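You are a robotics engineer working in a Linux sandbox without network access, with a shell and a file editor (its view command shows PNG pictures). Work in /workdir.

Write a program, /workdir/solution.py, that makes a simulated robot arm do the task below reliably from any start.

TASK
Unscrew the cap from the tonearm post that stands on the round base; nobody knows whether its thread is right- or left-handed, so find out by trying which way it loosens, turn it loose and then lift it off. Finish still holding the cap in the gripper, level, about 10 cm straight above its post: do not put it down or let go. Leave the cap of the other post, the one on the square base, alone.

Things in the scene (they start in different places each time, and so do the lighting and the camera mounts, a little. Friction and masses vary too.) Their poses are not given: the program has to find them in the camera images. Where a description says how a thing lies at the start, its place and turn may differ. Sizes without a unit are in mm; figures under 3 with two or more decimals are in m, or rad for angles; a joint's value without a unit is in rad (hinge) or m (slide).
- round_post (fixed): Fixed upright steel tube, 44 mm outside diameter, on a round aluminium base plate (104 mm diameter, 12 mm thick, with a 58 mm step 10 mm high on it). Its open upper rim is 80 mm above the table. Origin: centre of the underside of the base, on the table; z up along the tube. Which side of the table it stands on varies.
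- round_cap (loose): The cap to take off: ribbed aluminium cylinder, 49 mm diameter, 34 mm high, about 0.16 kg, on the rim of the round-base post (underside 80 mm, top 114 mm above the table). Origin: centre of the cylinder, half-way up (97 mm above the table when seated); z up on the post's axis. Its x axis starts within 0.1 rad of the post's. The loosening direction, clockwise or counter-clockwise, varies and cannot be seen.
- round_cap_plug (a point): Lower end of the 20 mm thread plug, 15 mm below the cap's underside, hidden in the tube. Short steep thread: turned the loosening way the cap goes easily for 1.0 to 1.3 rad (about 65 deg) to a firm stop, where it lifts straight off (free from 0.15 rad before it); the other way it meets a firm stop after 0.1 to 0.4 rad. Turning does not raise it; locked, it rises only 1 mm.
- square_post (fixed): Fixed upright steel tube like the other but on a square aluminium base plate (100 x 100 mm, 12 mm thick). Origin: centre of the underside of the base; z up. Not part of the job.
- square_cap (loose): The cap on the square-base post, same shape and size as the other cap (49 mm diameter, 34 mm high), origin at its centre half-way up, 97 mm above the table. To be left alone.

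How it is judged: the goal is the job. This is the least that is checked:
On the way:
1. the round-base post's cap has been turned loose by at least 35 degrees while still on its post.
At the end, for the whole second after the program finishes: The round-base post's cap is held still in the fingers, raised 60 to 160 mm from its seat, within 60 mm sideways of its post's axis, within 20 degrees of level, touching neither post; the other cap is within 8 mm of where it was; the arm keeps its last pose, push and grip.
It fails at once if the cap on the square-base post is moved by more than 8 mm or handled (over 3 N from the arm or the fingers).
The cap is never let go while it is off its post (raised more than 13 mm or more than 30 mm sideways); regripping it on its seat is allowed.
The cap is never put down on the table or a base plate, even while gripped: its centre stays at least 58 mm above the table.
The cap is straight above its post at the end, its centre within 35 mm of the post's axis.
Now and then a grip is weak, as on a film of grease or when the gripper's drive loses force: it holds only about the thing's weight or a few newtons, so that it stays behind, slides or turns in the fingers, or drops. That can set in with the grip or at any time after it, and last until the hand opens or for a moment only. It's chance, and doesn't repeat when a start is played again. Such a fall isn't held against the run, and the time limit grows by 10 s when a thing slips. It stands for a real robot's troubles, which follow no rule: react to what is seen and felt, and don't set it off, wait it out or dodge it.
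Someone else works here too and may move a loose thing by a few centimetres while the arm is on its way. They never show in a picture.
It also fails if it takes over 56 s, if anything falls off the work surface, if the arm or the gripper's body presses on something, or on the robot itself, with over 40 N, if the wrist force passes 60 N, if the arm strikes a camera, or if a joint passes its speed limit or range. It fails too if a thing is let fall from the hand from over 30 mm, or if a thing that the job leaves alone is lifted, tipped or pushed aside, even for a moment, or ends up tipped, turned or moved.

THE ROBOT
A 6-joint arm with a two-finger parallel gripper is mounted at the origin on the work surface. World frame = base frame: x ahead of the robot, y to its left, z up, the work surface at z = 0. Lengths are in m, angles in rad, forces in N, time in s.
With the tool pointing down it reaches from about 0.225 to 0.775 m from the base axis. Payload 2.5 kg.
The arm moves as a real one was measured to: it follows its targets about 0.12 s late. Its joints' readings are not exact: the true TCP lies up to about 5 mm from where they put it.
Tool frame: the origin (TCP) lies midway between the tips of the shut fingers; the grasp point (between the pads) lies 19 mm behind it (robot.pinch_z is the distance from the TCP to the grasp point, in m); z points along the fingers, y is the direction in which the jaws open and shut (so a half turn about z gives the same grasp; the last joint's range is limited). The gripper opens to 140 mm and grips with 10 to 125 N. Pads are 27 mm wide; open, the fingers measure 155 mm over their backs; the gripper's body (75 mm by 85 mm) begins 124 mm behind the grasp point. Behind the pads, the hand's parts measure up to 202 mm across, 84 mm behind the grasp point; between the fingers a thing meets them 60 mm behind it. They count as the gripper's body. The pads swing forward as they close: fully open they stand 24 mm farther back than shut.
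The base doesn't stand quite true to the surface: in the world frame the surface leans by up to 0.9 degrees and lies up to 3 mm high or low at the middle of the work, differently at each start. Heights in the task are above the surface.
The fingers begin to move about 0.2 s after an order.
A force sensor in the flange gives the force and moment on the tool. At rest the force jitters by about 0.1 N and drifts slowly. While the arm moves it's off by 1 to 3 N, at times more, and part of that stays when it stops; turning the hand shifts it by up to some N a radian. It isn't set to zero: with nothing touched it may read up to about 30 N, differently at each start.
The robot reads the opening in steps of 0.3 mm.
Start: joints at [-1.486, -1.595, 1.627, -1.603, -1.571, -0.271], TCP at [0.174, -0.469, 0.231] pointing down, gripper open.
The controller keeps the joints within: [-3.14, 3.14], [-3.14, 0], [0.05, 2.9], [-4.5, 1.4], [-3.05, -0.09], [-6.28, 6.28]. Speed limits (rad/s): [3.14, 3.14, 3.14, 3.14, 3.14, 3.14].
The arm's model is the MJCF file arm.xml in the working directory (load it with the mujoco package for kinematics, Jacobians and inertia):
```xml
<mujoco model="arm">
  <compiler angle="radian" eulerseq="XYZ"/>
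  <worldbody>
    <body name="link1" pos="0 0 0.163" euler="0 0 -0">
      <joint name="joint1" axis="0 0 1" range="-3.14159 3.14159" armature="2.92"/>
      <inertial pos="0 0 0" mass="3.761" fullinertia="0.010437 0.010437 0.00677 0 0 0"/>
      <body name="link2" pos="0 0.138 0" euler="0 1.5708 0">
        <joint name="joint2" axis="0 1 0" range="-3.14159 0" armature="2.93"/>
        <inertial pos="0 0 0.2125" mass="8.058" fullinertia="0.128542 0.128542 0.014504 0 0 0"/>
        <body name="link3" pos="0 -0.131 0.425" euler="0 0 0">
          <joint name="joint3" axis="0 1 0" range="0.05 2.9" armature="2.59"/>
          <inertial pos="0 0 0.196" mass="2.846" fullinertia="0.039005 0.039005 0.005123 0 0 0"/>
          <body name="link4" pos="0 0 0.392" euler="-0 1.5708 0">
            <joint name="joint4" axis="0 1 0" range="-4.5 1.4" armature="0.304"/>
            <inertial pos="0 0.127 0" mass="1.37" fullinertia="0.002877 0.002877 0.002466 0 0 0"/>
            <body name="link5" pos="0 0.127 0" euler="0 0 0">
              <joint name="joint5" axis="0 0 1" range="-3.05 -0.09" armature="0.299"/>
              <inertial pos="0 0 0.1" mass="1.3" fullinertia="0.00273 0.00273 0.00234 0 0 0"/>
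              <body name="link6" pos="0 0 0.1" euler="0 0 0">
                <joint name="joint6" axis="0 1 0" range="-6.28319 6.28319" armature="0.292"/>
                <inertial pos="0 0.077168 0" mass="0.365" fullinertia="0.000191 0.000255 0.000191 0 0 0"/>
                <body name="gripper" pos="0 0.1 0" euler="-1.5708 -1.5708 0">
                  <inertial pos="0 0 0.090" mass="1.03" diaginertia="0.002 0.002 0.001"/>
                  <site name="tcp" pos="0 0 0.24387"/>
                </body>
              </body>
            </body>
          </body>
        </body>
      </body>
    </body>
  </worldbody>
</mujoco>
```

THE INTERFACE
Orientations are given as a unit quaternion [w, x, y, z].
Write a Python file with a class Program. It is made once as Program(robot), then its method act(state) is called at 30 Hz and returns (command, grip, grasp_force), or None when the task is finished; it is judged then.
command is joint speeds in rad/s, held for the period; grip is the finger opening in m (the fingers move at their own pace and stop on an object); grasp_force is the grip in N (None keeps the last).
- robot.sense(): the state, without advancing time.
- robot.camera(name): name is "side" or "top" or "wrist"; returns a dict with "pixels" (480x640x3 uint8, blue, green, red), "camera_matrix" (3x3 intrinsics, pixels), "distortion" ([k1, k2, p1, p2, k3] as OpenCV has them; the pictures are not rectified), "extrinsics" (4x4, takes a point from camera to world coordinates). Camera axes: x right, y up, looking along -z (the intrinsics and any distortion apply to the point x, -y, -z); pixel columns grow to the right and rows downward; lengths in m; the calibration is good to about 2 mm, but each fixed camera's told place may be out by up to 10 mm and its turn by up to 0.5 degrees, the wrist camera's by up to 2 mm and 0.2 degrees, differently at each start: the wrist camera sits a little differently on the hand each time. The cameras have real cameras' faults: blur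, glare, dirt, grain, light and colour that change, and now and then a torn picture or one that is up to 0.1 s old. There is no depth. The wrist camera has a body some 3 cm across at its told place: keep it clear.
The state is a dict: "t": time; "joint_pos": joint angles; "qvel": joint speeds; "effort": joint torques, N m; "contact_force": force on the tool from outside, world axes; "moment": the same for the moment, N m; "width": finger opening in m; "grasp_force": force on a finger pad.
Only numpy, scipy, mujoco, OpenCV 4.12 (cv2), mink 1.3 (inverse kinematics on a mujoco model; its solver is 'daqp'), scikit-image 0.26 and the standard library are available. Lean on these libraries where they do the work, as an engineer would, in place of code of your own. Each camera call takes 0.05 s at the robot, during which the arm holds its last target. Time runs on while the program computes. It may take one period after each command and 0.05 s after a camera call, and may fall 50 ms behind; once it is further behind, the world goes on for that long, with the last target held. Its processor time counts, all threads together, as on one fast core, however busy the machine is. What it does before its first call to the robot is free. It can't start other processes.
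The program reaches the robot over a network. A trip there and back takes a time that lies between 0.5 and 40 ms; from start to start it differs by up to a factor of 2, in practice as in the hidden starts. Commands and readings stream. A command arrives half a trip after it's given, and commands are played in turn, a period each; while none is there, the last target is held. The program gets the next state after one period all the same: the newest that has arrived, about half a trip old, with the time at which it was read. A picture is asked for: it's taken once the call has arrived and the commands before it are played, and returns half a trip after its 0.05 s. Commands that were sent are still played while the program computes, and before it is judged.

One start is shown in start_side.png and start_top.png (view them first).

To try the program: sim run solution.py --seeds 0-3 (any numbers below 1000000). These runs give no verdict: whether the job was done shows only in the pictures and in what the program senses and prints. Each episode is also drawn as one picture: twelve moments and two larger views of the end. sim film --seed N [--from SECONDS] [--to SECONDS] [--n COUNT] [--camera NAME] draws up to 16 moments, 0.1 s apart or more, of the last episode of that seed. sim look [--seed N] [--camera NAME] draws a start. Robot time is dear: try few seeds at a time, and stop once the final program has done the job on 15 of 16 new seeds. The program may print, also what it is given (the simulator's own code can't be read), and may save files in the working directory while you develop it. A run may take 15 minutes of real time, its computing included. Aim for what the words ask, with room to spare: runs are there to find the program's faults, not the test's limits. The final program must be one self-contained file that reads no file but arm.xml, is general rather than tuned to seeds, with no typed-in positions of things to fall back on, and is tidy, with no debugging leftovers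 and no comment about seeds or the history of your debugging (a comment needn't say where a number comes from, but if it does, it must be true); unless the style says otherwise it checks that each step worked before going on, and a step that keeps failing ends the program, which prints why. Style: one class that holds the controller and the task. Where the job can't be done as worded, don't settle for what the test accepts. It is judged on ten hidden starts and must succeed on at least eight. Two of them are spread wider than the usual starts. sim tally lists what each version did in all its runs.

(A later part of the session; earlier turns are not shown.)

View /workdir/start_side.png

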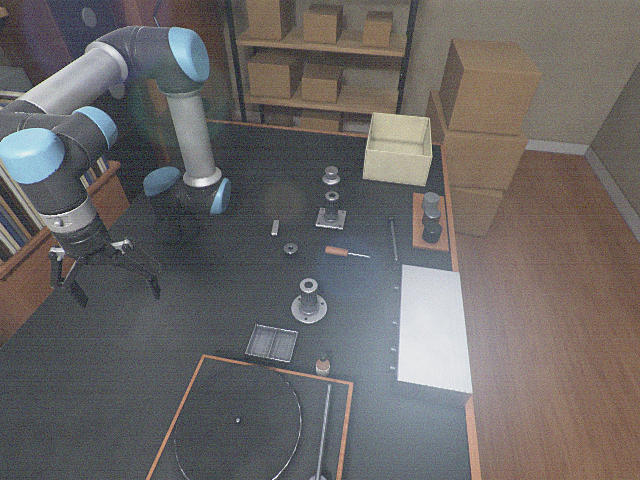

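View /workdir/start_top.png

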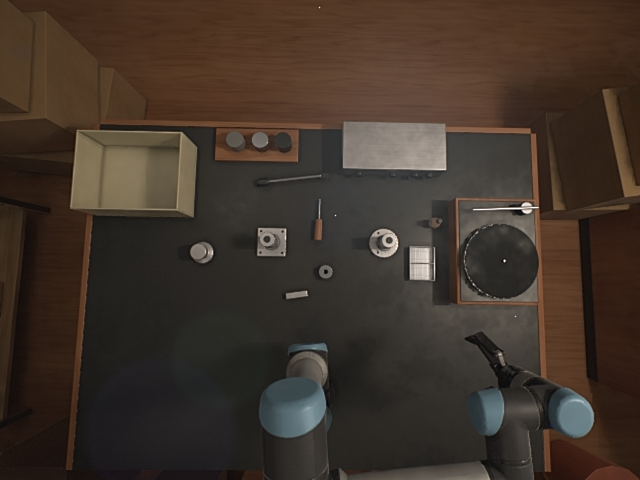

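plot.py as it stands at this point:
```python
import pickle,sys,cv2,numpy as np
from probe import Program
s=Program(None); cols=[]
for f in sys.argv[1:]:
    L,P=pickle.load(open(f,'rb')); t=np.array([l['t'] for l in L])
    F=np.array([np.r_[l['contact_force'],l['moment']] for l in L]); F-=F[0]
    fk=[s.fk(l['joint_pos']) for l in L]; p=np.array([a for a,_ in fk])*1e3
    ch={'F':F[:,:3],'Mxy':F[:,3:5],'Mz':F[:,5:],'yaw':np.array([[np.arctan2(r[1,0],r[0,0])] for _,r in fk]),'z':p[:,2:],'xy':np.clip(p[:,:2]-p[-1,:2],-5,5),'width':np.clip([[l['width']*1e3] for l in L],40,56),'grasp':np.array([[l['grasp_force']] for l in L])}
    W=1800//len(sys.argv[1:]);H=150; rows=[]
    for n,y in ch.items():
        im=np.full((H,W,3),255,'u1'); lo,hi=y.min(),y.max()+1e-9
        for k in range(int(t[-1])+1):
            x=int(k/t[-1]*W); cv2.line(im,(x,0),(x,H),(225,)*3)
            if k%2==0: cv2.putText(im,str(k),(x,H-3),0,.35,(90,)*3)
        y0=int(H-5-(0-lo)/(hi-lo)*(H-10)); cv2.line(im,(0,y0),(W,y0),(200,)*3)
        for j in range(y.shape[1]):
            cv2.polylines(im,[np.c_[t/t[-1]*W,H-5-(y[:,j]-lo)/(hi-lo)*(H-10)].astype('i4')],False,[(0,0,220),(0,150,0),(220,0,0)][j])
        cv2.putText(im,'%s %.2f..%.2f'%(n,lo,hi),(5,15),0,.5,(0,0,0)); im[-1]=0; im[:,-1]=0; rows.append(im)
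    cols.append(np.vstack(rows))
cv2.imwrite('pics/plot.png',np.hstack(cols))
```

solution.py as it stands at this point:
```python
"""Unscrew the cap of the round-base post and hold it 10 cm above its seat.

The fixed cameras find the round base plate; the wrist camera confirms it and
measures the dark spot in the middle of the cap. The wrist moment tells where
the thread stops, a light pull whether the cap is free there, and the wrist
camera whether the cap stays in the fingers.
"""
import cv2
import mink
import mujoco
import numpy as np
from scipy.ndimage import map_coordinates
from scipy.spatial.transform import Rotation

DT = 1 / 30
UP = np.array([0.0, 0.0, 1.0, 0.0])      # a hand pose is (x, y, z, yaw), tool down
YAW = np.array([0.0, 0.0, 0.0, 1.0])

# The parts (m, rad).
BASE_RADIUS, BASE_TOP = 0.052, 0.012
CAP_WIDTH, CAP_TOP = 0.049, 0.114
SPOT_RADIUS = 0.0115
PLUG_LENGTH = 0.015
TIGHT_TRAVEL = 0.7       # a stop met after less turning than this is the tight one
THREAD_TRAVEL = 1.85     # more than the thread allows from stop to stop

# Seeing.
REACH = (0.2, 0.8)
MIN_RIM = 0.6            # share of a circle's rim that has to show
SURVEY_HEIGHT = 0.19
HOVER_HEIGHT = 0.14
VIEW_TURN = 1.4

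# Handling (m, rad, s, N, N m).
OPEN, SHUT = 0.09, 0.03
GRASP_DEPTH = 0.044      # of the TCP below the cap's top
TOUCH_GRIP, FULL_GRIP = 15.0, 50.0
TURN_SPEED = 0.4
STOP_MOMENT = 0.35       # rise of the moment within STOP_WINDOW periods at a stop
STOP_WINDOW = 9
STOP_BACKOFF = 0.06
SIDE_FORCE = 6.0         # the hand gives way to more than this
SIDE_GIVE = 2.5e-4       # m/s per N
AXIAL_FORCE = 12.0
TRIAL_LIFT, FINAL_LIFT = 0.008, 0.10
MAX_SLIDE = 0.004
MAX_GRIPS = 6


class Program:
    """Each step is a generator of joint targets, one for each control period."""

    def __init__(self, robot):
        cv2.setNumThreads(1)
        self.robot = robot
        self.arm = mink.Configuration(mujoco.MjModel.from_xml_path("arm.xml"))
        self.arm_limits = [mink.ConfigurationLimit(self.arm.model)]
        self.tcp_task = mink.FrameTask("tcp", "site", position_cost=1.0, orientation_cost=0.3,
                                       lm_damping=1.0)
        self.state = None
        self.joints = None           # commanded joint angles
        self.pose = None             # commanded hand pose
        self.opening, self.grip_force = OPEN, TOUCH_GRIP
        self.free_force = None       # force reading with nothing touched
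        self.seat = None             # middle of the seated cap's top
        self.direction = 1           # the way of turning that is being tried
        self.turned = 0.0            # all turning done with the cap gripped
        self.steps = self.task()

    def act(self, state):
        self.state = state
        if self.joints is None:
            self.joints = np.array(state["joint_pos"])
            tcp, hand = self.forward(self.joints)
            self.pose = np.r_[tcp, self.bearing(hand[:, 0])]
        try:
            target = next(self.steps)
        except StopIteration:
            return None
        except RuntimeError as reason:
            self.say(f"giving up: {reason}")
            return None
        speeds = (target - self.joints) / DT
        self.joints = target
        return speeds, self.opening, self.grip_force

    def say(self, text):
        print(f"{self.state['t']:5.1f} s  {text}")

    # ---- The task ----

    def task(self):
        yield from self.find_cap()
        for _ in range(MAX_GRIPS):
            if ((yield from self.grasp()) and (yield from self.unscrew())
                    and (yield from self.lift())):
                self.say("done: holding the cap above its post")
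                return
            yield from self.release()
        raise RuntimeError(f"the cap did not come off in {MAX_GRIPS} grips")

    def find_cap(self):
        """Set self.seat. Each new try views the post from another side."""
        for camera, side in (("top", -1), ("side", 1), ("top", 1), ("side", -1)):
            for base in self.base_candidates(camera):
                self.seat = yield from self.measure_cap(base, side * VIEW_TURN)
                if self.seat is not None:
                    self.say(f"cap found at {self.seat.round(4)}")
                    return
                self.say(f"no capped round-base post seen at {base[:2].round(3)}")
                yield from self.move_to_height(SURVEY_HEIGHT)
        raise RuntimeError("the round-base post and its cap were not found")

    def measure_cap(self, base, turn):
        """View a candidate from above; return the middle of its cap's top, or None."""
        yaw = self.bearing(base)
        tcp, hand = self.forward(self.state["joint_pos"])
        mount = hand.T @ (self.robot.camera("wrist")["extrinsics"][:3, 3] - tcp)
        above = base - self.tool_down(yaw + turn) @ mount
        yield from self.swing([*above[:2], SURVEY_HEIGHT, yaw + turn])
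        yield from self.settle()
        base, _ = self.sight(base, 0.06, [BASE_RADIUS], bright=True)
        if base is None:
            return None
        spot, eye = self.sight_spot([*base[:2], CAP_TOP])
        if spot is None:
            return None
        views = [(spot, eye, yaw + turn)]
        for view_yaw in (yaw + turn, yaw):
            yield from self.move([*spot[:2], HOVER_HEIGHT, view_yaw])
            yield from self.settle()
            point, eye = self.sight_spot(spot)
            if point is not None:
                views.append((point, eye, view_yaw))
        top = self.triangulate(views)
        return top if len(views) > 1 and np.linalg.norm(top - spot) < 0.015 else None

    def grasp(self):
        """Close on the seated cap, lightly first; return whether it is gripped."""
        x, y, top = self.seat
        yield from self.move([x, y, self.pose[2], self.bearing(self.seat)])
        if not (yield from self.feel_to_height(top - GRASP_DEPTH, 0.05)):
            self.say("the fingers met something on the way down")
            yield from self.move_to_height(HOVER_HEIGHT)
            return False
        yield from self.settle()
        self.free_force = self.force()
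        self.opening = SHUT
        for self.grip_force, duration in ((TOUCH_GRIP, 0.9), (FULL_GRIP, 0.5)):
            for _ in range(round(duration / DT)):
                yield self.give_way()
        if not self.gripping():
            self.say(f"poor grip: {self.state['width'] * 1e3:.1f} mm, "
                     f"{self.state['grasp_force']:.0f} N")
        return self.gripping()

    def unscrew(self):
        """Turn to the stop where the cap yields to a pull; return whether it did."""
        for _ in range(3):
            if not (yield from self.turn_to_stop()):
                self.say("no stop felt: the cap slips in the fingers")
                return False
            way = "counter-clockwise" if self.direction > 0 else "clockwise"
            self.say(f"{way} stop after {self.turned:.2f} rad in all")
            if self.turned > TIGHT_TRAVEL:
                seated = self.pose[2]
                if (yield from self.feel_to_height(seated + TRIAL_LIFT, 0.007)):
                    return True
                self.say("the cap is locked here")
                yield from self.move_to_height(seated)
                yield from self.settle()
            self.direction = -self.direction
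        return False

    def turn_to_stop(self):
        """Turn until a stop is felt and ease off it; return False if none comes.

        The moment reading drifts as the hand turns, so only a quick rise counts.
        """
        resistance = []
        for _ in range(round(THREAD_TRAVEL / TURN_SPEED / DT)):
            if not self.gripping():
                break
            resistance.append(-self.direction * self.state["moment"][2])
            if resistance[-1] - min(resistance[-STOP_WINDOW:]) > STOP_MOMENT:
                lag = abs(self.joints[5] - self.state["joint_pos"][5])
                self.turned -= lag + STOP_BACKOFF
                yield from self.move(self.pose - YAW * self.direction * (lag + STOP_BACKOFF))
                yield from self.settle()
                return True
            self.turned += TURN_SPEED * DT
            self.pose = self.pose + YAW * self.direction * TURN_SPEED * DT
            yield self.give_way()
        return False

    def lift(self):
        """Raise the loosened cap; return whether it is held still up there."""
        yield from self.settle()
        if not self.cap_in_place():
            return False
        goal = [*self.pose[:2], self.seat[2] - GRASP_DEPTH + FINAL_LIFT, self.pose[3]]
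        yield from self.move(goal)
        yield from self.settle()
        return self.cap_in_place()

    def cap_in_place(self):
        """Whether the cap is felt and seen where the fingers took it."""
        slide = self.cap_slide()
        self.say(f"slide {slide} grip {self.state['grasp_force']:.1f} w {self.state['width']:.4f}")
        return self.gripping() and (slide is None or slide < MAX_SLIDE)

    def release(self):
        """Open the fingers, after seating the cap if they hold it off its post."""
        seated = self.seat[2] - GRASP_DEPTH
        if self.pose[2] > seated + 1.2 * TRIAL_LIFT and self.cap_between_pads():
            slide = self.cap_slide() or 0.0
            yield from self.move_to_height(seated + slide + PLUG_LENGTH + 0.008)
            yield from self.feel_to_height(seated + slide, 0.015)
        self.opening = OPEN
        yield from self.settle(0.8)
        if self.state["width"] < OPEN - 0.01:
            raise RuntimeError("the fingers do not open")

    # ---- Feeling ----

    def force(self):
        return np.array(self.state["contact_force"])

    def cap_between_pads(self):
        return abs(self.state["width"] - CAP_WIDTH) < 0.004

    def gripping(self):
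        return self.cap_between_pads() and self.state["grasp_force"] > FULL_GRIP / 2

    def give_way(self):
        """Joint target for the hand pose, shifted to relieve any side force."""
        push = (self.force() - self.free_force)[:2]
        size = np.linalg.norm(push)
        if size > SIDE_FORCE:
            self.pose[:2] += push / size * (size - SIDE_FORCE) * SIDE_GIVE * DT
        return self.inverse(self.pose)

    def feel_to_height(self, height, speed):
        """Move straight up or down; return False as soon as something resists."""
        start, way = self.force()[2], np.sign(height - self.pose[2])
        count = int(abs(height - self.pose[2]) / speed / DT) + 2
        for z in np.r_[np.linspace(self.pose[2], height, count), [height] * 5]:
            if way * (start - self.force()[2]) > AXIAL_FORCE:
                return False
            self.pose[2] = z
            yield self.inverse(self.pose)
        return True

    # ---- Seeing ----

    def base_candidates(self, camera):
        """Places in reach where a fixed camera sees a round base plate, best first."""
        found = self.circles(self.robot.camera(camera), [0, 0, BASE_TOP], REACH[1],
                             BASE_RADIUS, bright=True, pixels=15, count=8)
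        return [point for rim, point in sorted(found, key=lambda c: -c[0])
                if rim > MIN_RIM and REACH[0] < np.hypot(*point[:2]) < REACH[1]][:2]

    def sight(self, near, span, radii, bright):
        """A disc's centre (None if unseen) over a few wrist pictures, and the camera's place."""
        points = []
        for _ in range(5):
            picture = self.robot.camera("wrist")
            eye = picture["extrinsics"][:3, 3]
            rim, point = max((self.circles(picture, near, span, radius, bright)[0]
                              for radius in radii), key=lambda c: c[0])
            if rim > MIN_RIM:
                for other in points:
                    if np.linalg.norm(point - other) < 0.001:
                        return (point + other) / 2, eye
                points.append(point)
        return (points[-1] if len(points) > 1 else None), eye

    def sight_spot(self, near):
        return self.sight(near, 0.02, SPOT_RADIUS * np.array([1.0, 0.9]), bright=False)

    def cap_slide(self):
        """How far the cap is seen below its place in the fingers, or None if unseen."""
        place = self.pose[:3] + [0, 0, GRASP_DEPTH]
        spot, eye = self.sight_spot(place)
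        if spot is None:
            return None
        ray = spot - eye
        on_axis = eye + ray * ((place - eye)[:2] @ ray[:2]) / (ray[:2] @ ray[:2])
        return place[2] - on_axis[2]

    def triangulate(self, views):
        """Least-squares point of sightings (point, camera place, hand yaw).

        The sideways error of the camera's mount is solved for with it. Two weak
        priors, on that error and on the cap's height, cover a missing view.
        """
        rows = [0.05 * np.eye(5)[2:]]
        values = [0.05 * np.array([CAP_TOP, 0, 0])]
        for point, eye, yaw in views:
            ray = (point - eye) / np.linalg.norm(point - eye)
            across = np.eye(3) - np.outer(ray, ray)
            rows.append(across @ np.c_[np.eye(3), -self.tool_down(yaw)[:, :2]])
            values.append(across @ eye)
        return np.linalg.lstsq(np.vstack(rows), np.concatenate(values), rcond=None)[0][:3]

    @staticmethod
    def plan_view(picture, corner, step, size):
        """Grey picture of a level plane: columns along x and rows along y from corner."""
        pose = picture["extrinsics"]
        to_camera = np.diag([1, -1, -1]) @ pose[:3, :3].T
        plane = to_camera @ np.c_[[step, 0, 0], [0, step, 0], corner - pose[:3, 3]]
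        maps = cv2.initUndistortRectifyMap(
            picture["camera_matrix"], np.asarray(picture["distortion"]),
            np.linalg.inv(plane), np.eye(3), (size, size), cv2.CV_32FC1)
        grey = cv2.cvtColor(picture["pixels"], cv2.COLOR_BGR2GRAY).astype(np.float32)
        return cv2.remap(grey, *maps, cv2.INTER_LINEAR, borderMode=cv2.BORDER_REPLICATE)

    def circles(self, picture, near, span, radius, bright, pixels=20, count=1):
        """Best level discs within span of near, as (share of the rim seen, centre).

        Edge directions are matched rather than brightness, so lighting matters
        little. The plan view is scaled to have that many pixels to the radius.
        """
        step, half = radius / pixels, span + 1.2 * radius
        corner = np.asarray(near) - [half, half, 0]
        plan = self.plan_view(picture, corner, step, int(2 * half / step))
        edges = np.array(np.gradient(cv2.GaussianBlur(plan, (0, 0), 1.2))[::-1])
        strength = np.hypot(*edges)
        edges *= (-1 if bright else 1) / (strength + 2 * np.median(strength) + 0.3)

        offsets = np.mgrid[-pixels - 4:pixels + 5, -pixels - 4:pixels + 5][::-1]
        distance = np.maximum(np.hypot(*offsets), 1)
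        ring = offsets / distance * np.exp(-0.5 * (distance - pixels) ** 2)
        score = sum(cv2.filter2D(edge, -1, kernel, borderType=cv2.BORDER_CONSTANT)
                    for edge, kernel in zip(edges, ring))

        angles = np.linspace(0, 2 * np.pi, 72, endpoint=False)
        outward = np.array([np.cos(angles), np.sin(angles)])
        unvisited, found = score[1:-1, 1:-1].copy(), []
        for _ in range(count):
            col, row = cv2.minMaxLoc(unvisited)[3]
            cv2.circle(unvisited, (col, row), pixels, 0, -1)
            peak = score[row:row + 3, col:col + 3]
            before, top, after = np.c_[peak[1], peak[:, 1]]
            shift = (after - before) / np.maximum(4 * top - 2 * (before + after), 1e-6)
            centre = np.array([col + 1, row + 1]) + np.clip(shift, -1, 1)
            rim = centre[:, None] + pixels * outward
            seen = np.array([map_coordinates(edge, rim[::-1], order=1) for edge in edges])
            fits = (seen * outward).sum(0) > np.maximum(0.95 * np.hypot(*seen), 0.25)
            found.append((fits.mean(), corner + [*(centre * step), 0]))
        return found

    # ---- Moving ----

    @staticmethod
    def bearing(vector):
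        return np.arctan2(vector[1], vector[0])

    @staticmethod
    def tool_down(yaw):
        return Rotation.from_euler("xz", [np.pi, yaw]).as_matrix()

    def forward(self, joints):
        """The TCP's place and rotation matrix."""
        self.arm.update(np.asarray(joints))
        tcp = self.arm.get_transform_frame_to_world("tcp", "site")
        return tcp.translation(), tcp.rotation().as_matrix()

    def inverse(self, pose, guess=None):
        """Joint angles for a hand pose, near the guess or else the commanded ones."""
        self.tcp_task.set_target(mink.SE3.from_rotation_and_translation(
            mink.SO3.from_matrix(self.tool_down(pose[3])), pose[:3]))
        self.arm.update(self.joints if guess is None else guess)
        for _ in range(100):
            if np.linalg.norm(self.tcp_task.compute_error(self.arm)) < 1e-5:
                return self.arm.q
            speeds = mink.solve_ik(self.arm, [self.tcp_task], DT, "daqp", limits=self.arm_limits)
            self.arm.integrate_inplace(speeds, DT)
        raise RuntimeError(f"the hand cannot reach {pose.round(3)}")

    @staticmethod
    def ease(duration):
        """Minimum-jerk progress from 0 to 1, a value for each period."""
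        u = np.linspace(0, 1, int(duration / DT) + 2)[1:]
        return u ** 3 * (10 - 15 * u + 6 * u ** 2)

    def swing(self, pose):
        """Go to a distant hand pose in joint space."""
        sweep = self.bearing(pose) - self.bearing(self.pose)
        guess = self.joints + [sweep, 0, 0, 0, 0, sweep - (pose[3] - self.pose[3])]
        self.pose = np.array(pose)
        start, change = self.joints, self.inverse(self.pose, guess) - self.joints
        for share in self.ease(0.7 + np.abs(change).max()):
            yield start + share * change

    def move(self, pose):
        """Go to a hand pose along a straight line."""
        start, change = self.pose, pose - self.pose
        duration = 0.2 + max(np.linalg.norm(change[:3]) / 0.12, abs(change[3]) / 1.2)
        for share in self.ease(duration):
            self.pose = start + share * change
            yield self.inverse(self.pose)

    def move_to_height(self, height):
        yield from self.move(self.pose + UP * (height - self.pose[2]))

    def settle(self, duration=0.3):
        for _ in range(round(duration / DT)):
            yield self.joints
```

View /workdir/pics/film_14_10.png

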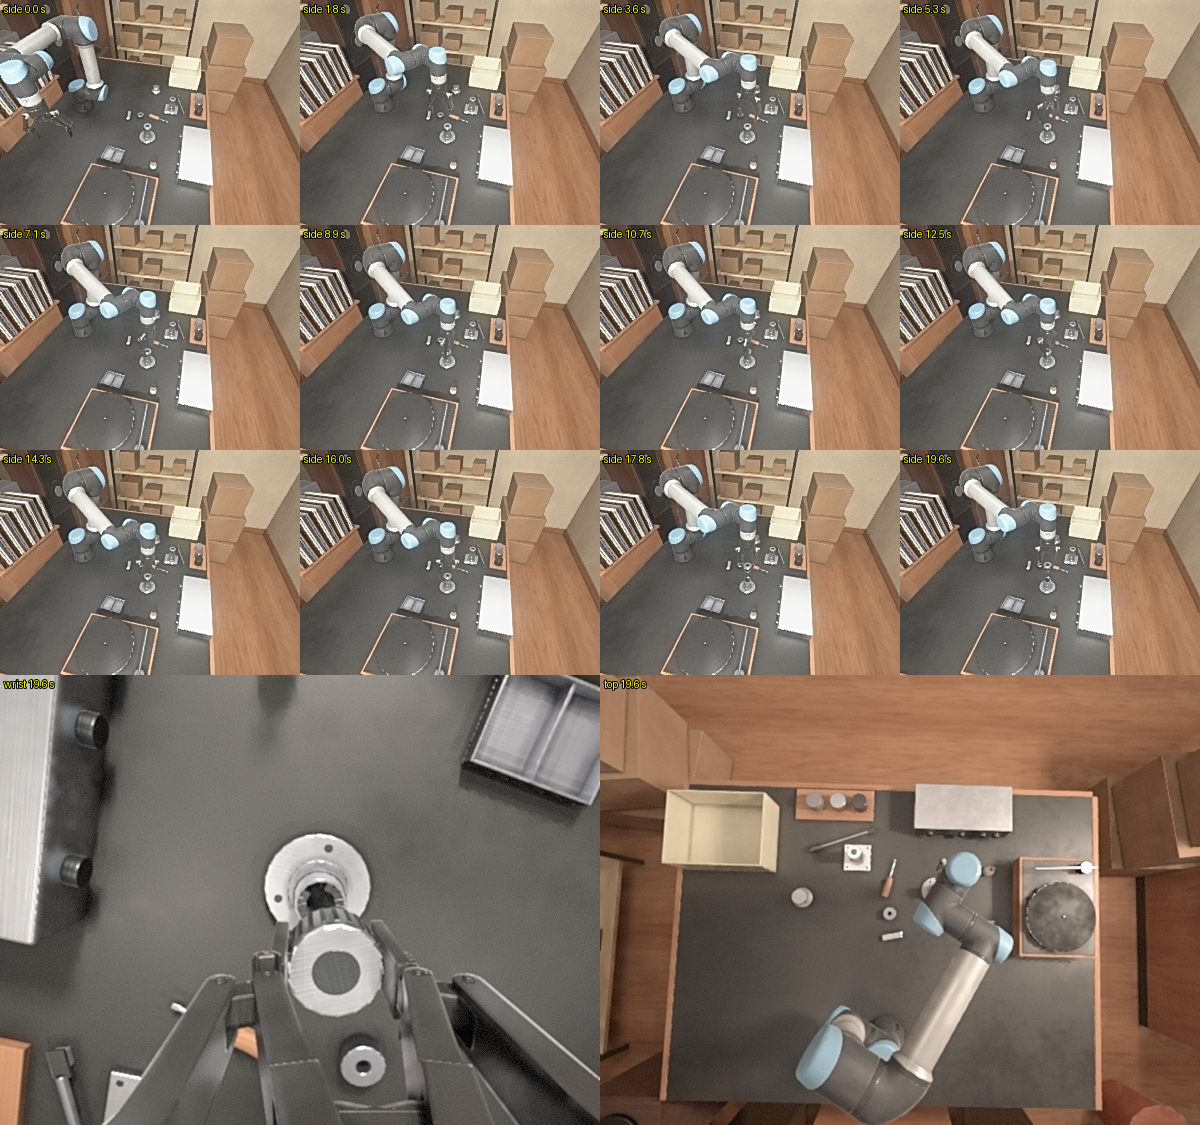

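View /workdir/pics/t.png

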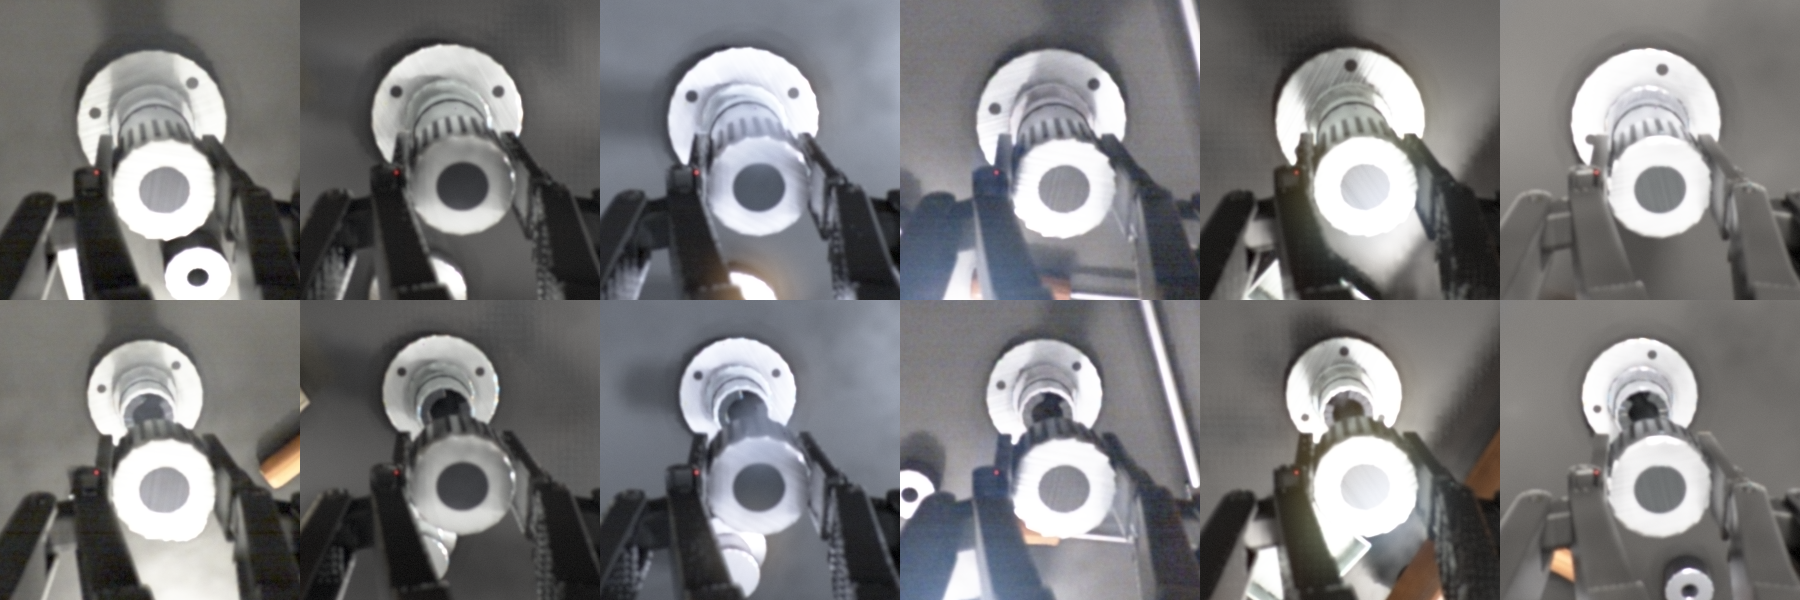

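```bash
cd /workdir; python - <<'E'
s=open('/workdir/solution.py').read()
def rep(a,b):
    global s
    assert s.count(a)==1,a
    s=s.replace(a,b)
def span(a,b,new):
    global s
    s=s[:s.index(a)]+new+s[s.index(b):]
rep('''BASE_RADIUS, BASE_TOP = 0.052, 0.012
CAP_WIDTH, CAP_TOP = 0.049, 0.114
SPOT_RADIUS = 0.0115
''','''BASE_TOP, CAP_TOP = 0.012, 0.114
CAP_WIDTH = 0.049
''')
rep('''# Seeing.
''','''# Seeing. A disc is (radius, whether it is brighter than its surroundings).
BASE_DISC = (0.052, True)
CAP_DISCS = ((0.0115, False), (0.024, True))      # the central spot, the whole top
''')
rep("STOP_BACKOFF = 0.06","STOP_BACKOFF = 0.05")
rep("MAX_SLIDE = 0.004\n","MAX_SLIDE = 0.004\nMAX_RELEASE_HEIGHT = 0.01\n")
rep('''        self.direction = 1 ''','''        self.mount_error = np.zeros(3)   # of the wrist camera, in the tool frame
        self.direction = 1 ''')
rep('''            yield from self.release()
''','''            yield from self.release()
            yield from self.confirm_seated()
''')
rep("self.sight(base, 0.06, [BASE_RADIUS], bright=True)","self.sight(base, 0.06, [BASE_DISC])")
rep("BASE_RADIUS, bright=True, pixels=15","*BASE_DISC, pixels=15")
rep("top = self.triangulate(views)","top, self.mount_error = self.triangulate(views)")
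rep('''            yield from self.move_to_height(HOVER_HEIGHT)
            return False''','''            yield from self.move_to_height(HOVER_HEIGHT)
            return False''')
span("    def lift(self)","    # ---- Feeling",'''    def lift(self):
        """Raise the loosened cap; return whether it stays put in the fingers."""
        yield from self.settle(0.1)
        if not self.cap_in_place():
            return False
        for target in self.move_to_height(self.seat[2] - GRASP_DEPTH + FINAL_LIFT):
            yield target
            if not self.gripping():
                self.say("the grip failed while lifting")
                return False
        yield from self.settle()
        return self.cap_in_place()

    def cap_in_place(self):
        """Whether the cap is felt in the fingers and not seen to have slid."""
        slide = self.cap_slide()
        if not self.gripping():
            self.say("the grip has failed")
            return False
        if slide is None:
            self.say("the cap is felt in the fingers but cannot be made out")
        elif abs(slide) > MAX_SLIDE:
            self.say(f"the cap slid {slide * 1e3:.0f} mm in the fingers")
            return False
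        return True

    def release(self):
        """Open the fingers, after seating the cap if they hold it off its post."""
        seated = self.seat[2] - GRASP_DEPTH
        if self.cap_between_pads() and self.pose[2] > seated + MAX_RELEASE_HEIGHT:
            clear = seated + (self.cap_slide() or 0.0) + 1.5 * PLUG_LENGTH
            yield from self.move_to_height(min(self.pose[2], clear))
            yield from self.feel_to_height(seated, FEEL_SPEED)
            yield from self.settle()
            raised = self.pose[2] - seated - (self.cap_slide() or 0.0)
            if self.cap_between_pads() and raised > MAX_RELEASE_HEIGHT:
                yield from self.move_to_height(self.pose[2] - raised + FINAL_LIFT)
                yield from self.settle()
                raise RuntimeError("the cap does not go back on its seat for a better grip")
        self.opening = OPEN
        yield from self.settle(0.8)
        if self.state["width"] < OPEN - 0.02:
            raise RuntimeError("the fingers do not open")

    def confirm_seated(self):
        """Check that the released cap sits on its post; measure it anew if in doubt."""
        spot, _ = self.sight_cap(self.seat)
        if spot is None or np.linalg.norm(spot + self.camera_shift() - self.seat) > 0.003:
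            self.say("the cap is not seen where it sat: looking again")
            yield from self.move_to_height(SURVEY_HEIGHT)
            self.seat = yield from self.measure_cap(np.r_[self.seat[:2], BASE_TOP], -VIEW_TURN)
            if self.seat is None:
                raise RuntimeError("the cap no longer sits on its post")

''')
rep("seated + TRIAL_LIFT, 0.007","seated + TRIAL_LIFT, FEEL_SPEED")
rep("top - GRASP_DEPTH, 0.05","top - GRASP_DEPTH, APPROACH_SPEED")
rep("TURN_SPEED = 0.4\n","APPROACH_SPEED, FEEL_SPEED = 0.05, 0.008\nTURN_SPEED = 0.4\n")
rep("def sight(self, near, span, radii, bright)","def sight(self, near, span, discs)")
rep('''max((self.circles(picture, near, span, radius, bright)[0]
                              for radius in radii), key=lambda c: c[0])''','''max((self.circles(picture, near, span, *disc)[0] for disc in discs),
                             key=lambda c: c[0])''')
span("    def sight_spot","    def triangulate",'''    def sight_cap(self, near):
        """Sight the cap's top, also if it is somewhat farther away than expected."""
        return self.sight(near, 0.02, [(radius * scale, bright) for scale in (1.0, 0.92)
                                       for radius, bright in CAP_DISCS])

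    def camera_shift(self):
        return self.tool_down(self.pose[3]) @ self.mount_error

    def cap_slide(self):
        """How far the cap is seen below its place in the fingers, or None if unseen."""
        place = self.pose[:3] + [0, 0, GRASP_DEPTH] - self.camera_shift()
        spot, eye = self.sight_cap(place)
        if spot is None:
            return None
        ray = spot - eye
        on_axis = eye + ray * ((place - eye)[:2] @ ray[:2]) / (ray[:2] @ ray[:2])
        return place[2] - on_axis[2]

''')
s=s.replace("sight_spot","sight_cap")
rep('''        """Least-squares point of sightings (point, camera place, hand yaw).

        The sideways error of the camera's mount is solved for with it. Two weak
        priors, on that error and on the cap's height, cover a missing view.
''','''        """Fit the cap's top and the camera mount's sideways error to the views.

        A view is (point seen, camera place, hand yaw). Weak priors on the cap's
        height and on the mount's error make up for a missing view.
''')
rep('''        return np.linalg.lstsq(np.vstack(rows), np.concatenate(values), rcond=None)[0][:3]
''','''        fit = np.linalg.lstsq(np.vstack(rows), np.concatenate(values), rcond=None)[0]
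        return fit[:3], np.r_[fit[3:], 0]
''')
open('/workdir/solution.py','w').write(s)
t=open('/workdir/devtail.py').read()
t=t.replace("    def act(","""    def cap_slide(s):
        r=super().cap_slide(); s.say('slide %s grip %.1f w %.1f'%(r and round(r*1e3,1),s.state['grasp_force'],s.state['width']*1e3)); return r
    def act(""")
open('/workdir/devtail.py','w').write(t)
E
cat solution.py devtail.py > dev.py; sim run dev.py --seeds 16-23 | grep -v drawn
```

```text
seed 16: ran (17.11 s)
  peaks (forces smoothed over 0.04 s; joint_speed as a share of its limit): {'wrist_N': 5.97, 'joint_speed': 0.58}
  printed:
    id 4075405
      5.9 s  cap found at [ 0.5562 -0.2389  0.1193]
     13.0 s  counter-clockwise stop after 1.08 rad in all
     14.3 s  slide 0.2 grip 49.7 w 47.3
     15.7 s  slide 0.3 grip 49.7 w 47.3
     15.7 s  done: holding the cap above its post
    rims t1.00 w1.00 w1.00 w1.00 w1.00 w1.00 w1.00 w1.00 w1.00 w1.00 w1.00 w1.00 w1.00 | 2nd 0.57
seed 17: ran (22.27 s)
  peaks (forces smoothed over 0.04 s; joint_speed as a share of its limit): {'wrist_N': 6.93, 'joint_speed': 0.58}
  printed:
    id 4283348
      6.1 s  cap found at [0.5895 0.0155 0.1178]
     10.9 s  counter-clockwise stop after 0.17 rad in all
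     10.9 s  no stop felt: the cap slips in the fingers
     18.2 s  clockwise stop after 1.46 rad in all
     19.5 s  slide -0.5 grip 49.8 w 47.3
     20.9 s  slide 0.0 grip 49.8 w 47.3
     20.9 s  done: holding the cap above its post
    rims t1.00 w1.00 w1.00 w1.00 w1.00 w1.00 w1.00 w1.00 w1.00 w1.00 w1.00 w1.00 w1.00 w1.00 w1.00 | 2nd 0.58
seed 18: ran (19.07 s)
  peaks (forces smoothed over 0.04 s; joint_speed as a share of its limit): {'wrist_N': 4.94, 'joint_speed': 0.58}
  printed:
    id 4029996
      6.2 s  cap found at [0.6232 0.2519 0.1199]
     10.9 s  counter-clockwise stop after 0.13 rad in all
     14.9 s  clockwise stop after 1.42 rad in all
     16.3 s  slide -0.9 grip 49.7 w 47.3
     17.7 s  slide -0.6 grip 49.7 w 47.3
     17.7 s  done: holding the cap above its post
    rims t0.93 w1.00 w1.00 w1.00 w1.00 w1.00 w1.00 w1.00 w1.00 w1.00 w1.00 w1.00 w1.00 | 2nd 0.54
seed 19: ran (19.32 s)
  peaks (forces smoothed over 0.04 s; joint_speed as a share of its limit): {'wrist_N': 7.33, 'joint_speed': 0.58}
  printed:
    id 4217431
      6.1 s  cap found at [ 0.391  -0.2981  0.1117]
     11.1 s  counter-clockwise stop after 0.20 rad in all
     15.2 s  clockwise stop after 1.50 rad in all
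     16.5 s  slide -0.4 grip 49.7 w 47.3
     17.9 s  slide -0.4 grip 49.7 w 47.3
     17.9 s  done: holding the cap above its post
    rims t1.00 w1.00 w1.00 w1.00 w1.00 w1.00 w1.00 w1.00 w1.00 w1.00 w1.00 w1.00 w1.00 | 2nd 0.53
seed 20: ran (18.82 s)
  peaks (forces smoothed over 0.04 s; joint_speed as a share of its limit): {'wrist_N': 5.64, 'joint_speed': 0.58}
  printed:
    id 4180572
      5.9 s  cap found at [ 0.5584 -0.282   0.1186]
     10.6 s  counter-clockwise stop after 0.12 rad in all
     14.7 s  clockwise stop after 1.41 rad in all
     16.0 s  slide -0.0 grip 49.7 w 47.3
     17.4 s  slide 0.0 grip 49.7 w 47.3
     17.4 s  done: holding the cap above its post
    rims t1.00 w1.00 w1.00 w1.00 w1.00 w1.00 w1.00 w1.00 w1.00 w1.00 w1.00 w1.00 w1.00 | 2nd 0.54
seed 21: ran (19.54 s)
  peaks (forces smoothed over 0.04 s; joint_speed as a share of its limit): {'wrist_N': 8.14, 'joint_speed': 0.58}
  printed:
    id 4449138
      6.3 s  cap found at [0.5355 0.2874 0.1145]
     11.4 s  counter-clockwise stop after 0.24 rad in all
     15.4 s  clockwise stop after 1.53 rad in all
     16.7 s  slide -0.3 grip 49.6 w 47.3
     18.1 s  slide -0.5 grip 49.7 w 47.3
     18.1 s  done: holding the cap above its post
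    rims t0.99 w1.00 w1.00 w1.00 w1.00 w1.00 w1.00 w1.00 w1.00 w1.00 w1.00 w1.00 w0.99 | 2nd 0.57
seed 22: ran (19.18 s)
  peaks (forces smoothed over 0.04 s; joint_speed as a share of its limit): {'wrist_N': 4.79, 'joint_speed': 0.58}
  printed:
    id 4059369
      6.0 s  cap found at [0.6273 0.1172 0.112 ]
     11.0 s  counter-clockwise stop after 0.20 rad in all
     15.1 s  clockwise stop after 1.49 rad in all
     16.4 s  slide -0.2 grip 49.6 w 47.3
     17.8 s  slide -0.3 grip 49.6 w 47.3
     17.8 s  done: holding the cap above its post
    rims t1.00 w1.00 w1.00 w1.00 w1.00 w1.00 w1.00 w1.00 w1.00 w1.00 w1.00 w1.00 w1.00 | 2nd 0.58
seed 23: ran (17.11 s)
  peaks (forces smoothed over 0.04 s; joint_speed as a share of its limit): {'wrist_N': 6.3, 'joint_speed': 0.58}
  printed:
    id 4122798
      5.9 s  cap found at [ 0.4423 -0.2119  0.1193]
     13.0 s  counter-clockwise stop after 1.09 rad in all
     14.3 s  slide 0.0 grip 49.7 w 47.3
     15.7 s  slide 0.8 grip 49.8 w 47.3
     15.7 s  done: holding the cap above its post
    rims t0.99 w1.00 w1.00 w1.00 w1.00 w1.00 w1.00 w1.00 w1.00 w1.00 w1.00 w1.00 w1.00 | 2nd 0.56
8 run
```

```bash
cd /workdir; python plot.py data/r_4283348.pkl data/r_4449138.pkl
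```

View /workdir/pics/plot.png

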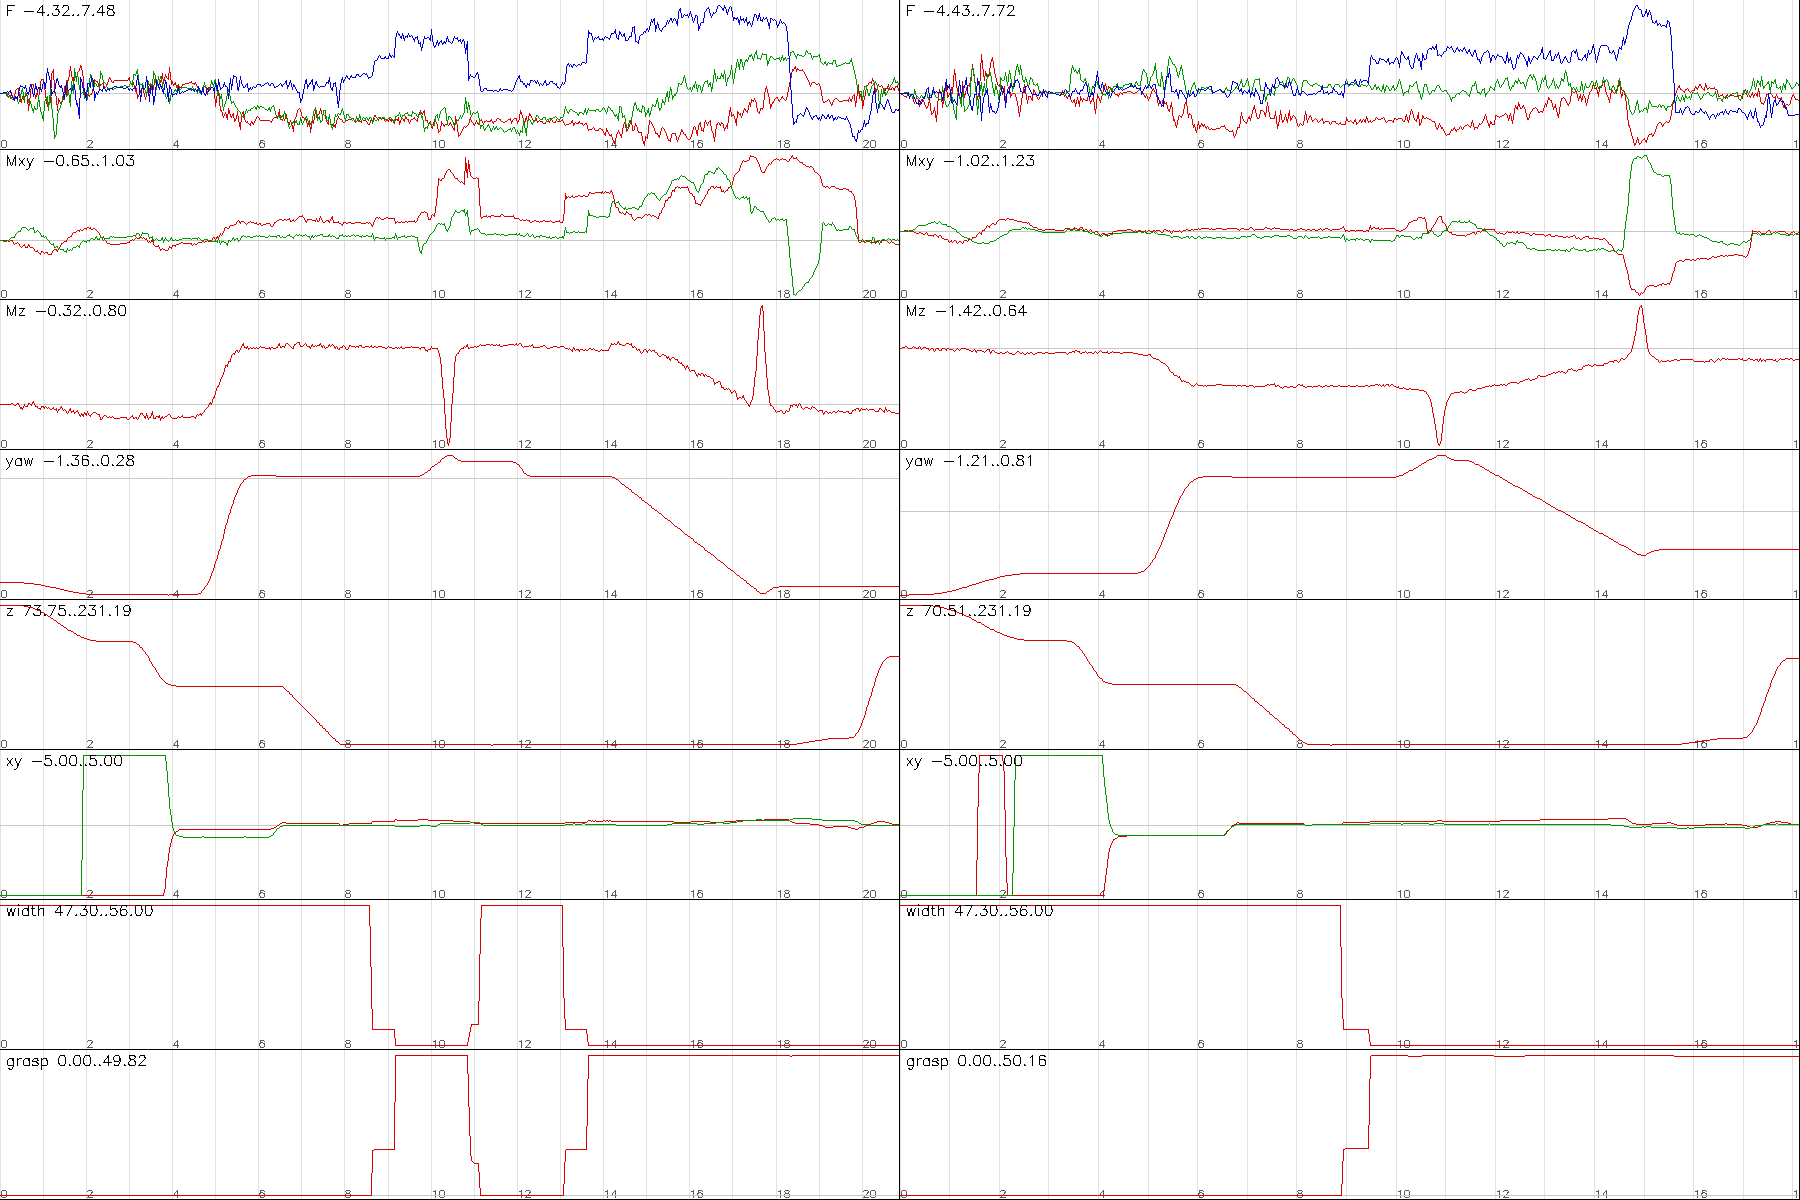

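```bash
cd /workdir; cat > inj_a.py <<'E'

Dev = Program
class Program(Dev):
    n=0
    def __init__(s,r):
        super().__init__(r); s.turned=1.0
    def cap_in_place(s):
        s.n+=1
        return super().cap_in_place() and s.n!=2
E
cat > inj_b.py <<'E'

Dev = Program
class Program(Dev):
    k=0
    def act(s,st):
        r=super().act(st)
        if r is not None and (s.k or (s.opening==SHUT and s.pose[2]>s.seat[2]-GRASP_DEPTH+HH)):
            s.k+=1
            if s.k==1: s.say('INJECT')
            if s.k<NN: r=(r[0],0.051,r[2])
        return r
E
cat solution.py devtail.py inj_a.py > dev_a.py; (cat solution.py devtail.py inj_b.py; echo "HH=0.06;NN=10") > dev_b.py; (cat solution.py devtail.py inj_b.py; echo "HH=0.012;NN=3") > dev_c.py
sim run dev_a.py --seeds 20; sim run dev_b.py --seeds 16;  sim run dev_c.py --seeds 23
```

```text
seed 20: ran (31.96 s)
  peaks (forces smoothed over 0.04 s; joint_speed as a share of its limit): {'wrist_N': 13.51, 'joint_speed': 0.58}
  printed:
    id 4180572
      5.9 s  cap found at [ 0.5584 -0.282   0.1186]
     10.6 s  counter-clockwise stop after 1.12 rad in all
     11.0 s  the cap is locked here
     15.6 s  clockwise stop after 2.41 rad in all
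     16.9 s  slide -0.0 grip 51.5 w 47.3
     18.3 s  slide 0.0 grip 51.5 w 47.3
     18.3 s  slide 0.0 grip 51.5 w 47.3
     22.8 s  slide -0.6 grip 52.1 w 47.3
     27.8 s  clockwise stop after 2.45 rad in all
     29.1 s  slide -0.3 grip 49.6 w 47.3
     30.6 s  slide -0.2 grip 49.6 w 47.3
     30.6 s  done: holding the cap above its post
    rims t1.00 w1.00 w1.00 w1.00 w1.00 w1.00 w1.00 w1.00 w1.00 w1.00 w1.00 w1.00 w1.00 w1.00 w1.00 w1.00 w1.00 w1.00 w1.00 w0.93 w0.93 w0.94 w0.93 | 2nd 0.54
seed 20 drawn, picture: /workdir/pics/film_23_20.png
1 run
seed 16: ran (38.33 s)
  peaks (forces smoothed over 0.04 s; joint_speed as a share of its limit): {'wrist_N': 16.25, 'joint_speed': 0.58}
  printed:
    id 4075405
      5.9 s  cap found at [ 0.5562 -0.2389  0.1193]
     13.0 s  counter-clockwise stop after 1.08 rad in all
     14.3 s  slide 0.2 grip 49.7 w 47.3
     14.9 s  INJECT
     15.2 s  the grip failed while lifting
     15.2 s  slide 33.2 grip 0.0 w 50.5
     17.9 s  slide 43.2 grip 7.8 w 30.1
     24.2 s  counter-clockwise stop after 1.32 rad in all
     24.5 s  the cap is locked here
     29.1 s  clockwise stop after 2.62 rad in all
     29.6 s  the cap is locked here
     34.2 s  counter-clockwise stop after 3.92 rad in all
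     35.5 s  slide 2.8 grip 51.5 w 47.3
     36.9 s  slide 3.1 grip 51.5 w 47.3
     36.9 s  done: holding the cap above its post
    rims t1.00 w1.00 w1.00 w1.00 w1.00 w1.00 w1.00 w1.00 w1.00 w1.00 w1.00 w1.00 w1.00 w0.42 w0.32 w0.35 w0.79 w0.51 w0.74 w1.00 w1.00 w1.00 w1.00 w1.00 w1.00 | 2nd 0.57
seed 16 drawn, picture: /workdir/pics/film_24_16.png
1 run
seed 23: ran (29.95 s)
  peaks (forces smoothed over 0.04 s; joint_speed as a share of its limit): {'wrist_N': 19.42, 'joint_speed': 0.58}
  printed:
    id 4122798
      5.9 s  cap found at [ 0.4423 -0.2119  0.1193]
     13.0 s  counter-clockwise stop after 1.09 rad in all
     14.3 s  slide 0.0 grip 49.7 w 47.3
     14.6 s  INJECT
     14.8 s  the grip failed while lifting
     14.8 s  slide 23.3 grip 0.0 w 50.5
     17.4 s  slide 22.4 grip 53.0 w 46.0
     21.9 s  poor grip: 48.9 mm, 4 N
     25.9 s  counter-clockwise stop after 1.10 rad in all
     27.1 s  slide -0.5 grip 49.6 w 47.3
     28.6 s  slide -0.5 grip 49.6 w 47.3
     28.6 s  done: holding the cap above its post
    rims t0.99 w1.00 w1.00 w1.00 w1.00 w1.00 w1.00 w1.00 w1.00 w1.00 w1.00 w1.00 w0.97 w0.99 w1.00 w1.00 w1.00 w1.00 w1.00 w1.00 w1.00 w0.97 w0.97 w0.97 w0.97 | 2nd 0.56
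seed 23 drawn, picture: /workdir/pics/film_25_23.png
1 run
```

```bash
cd /workdir; python plot.py data/r_4075405.pkl data/r_4122798.pkl; sim film --seed 23 --from 14.4 --to 22.4 --n 16 --camera wrist
```

View /workdir/pics/plot.png

```text
picture: /workdir/pics/part_0_23.png
```

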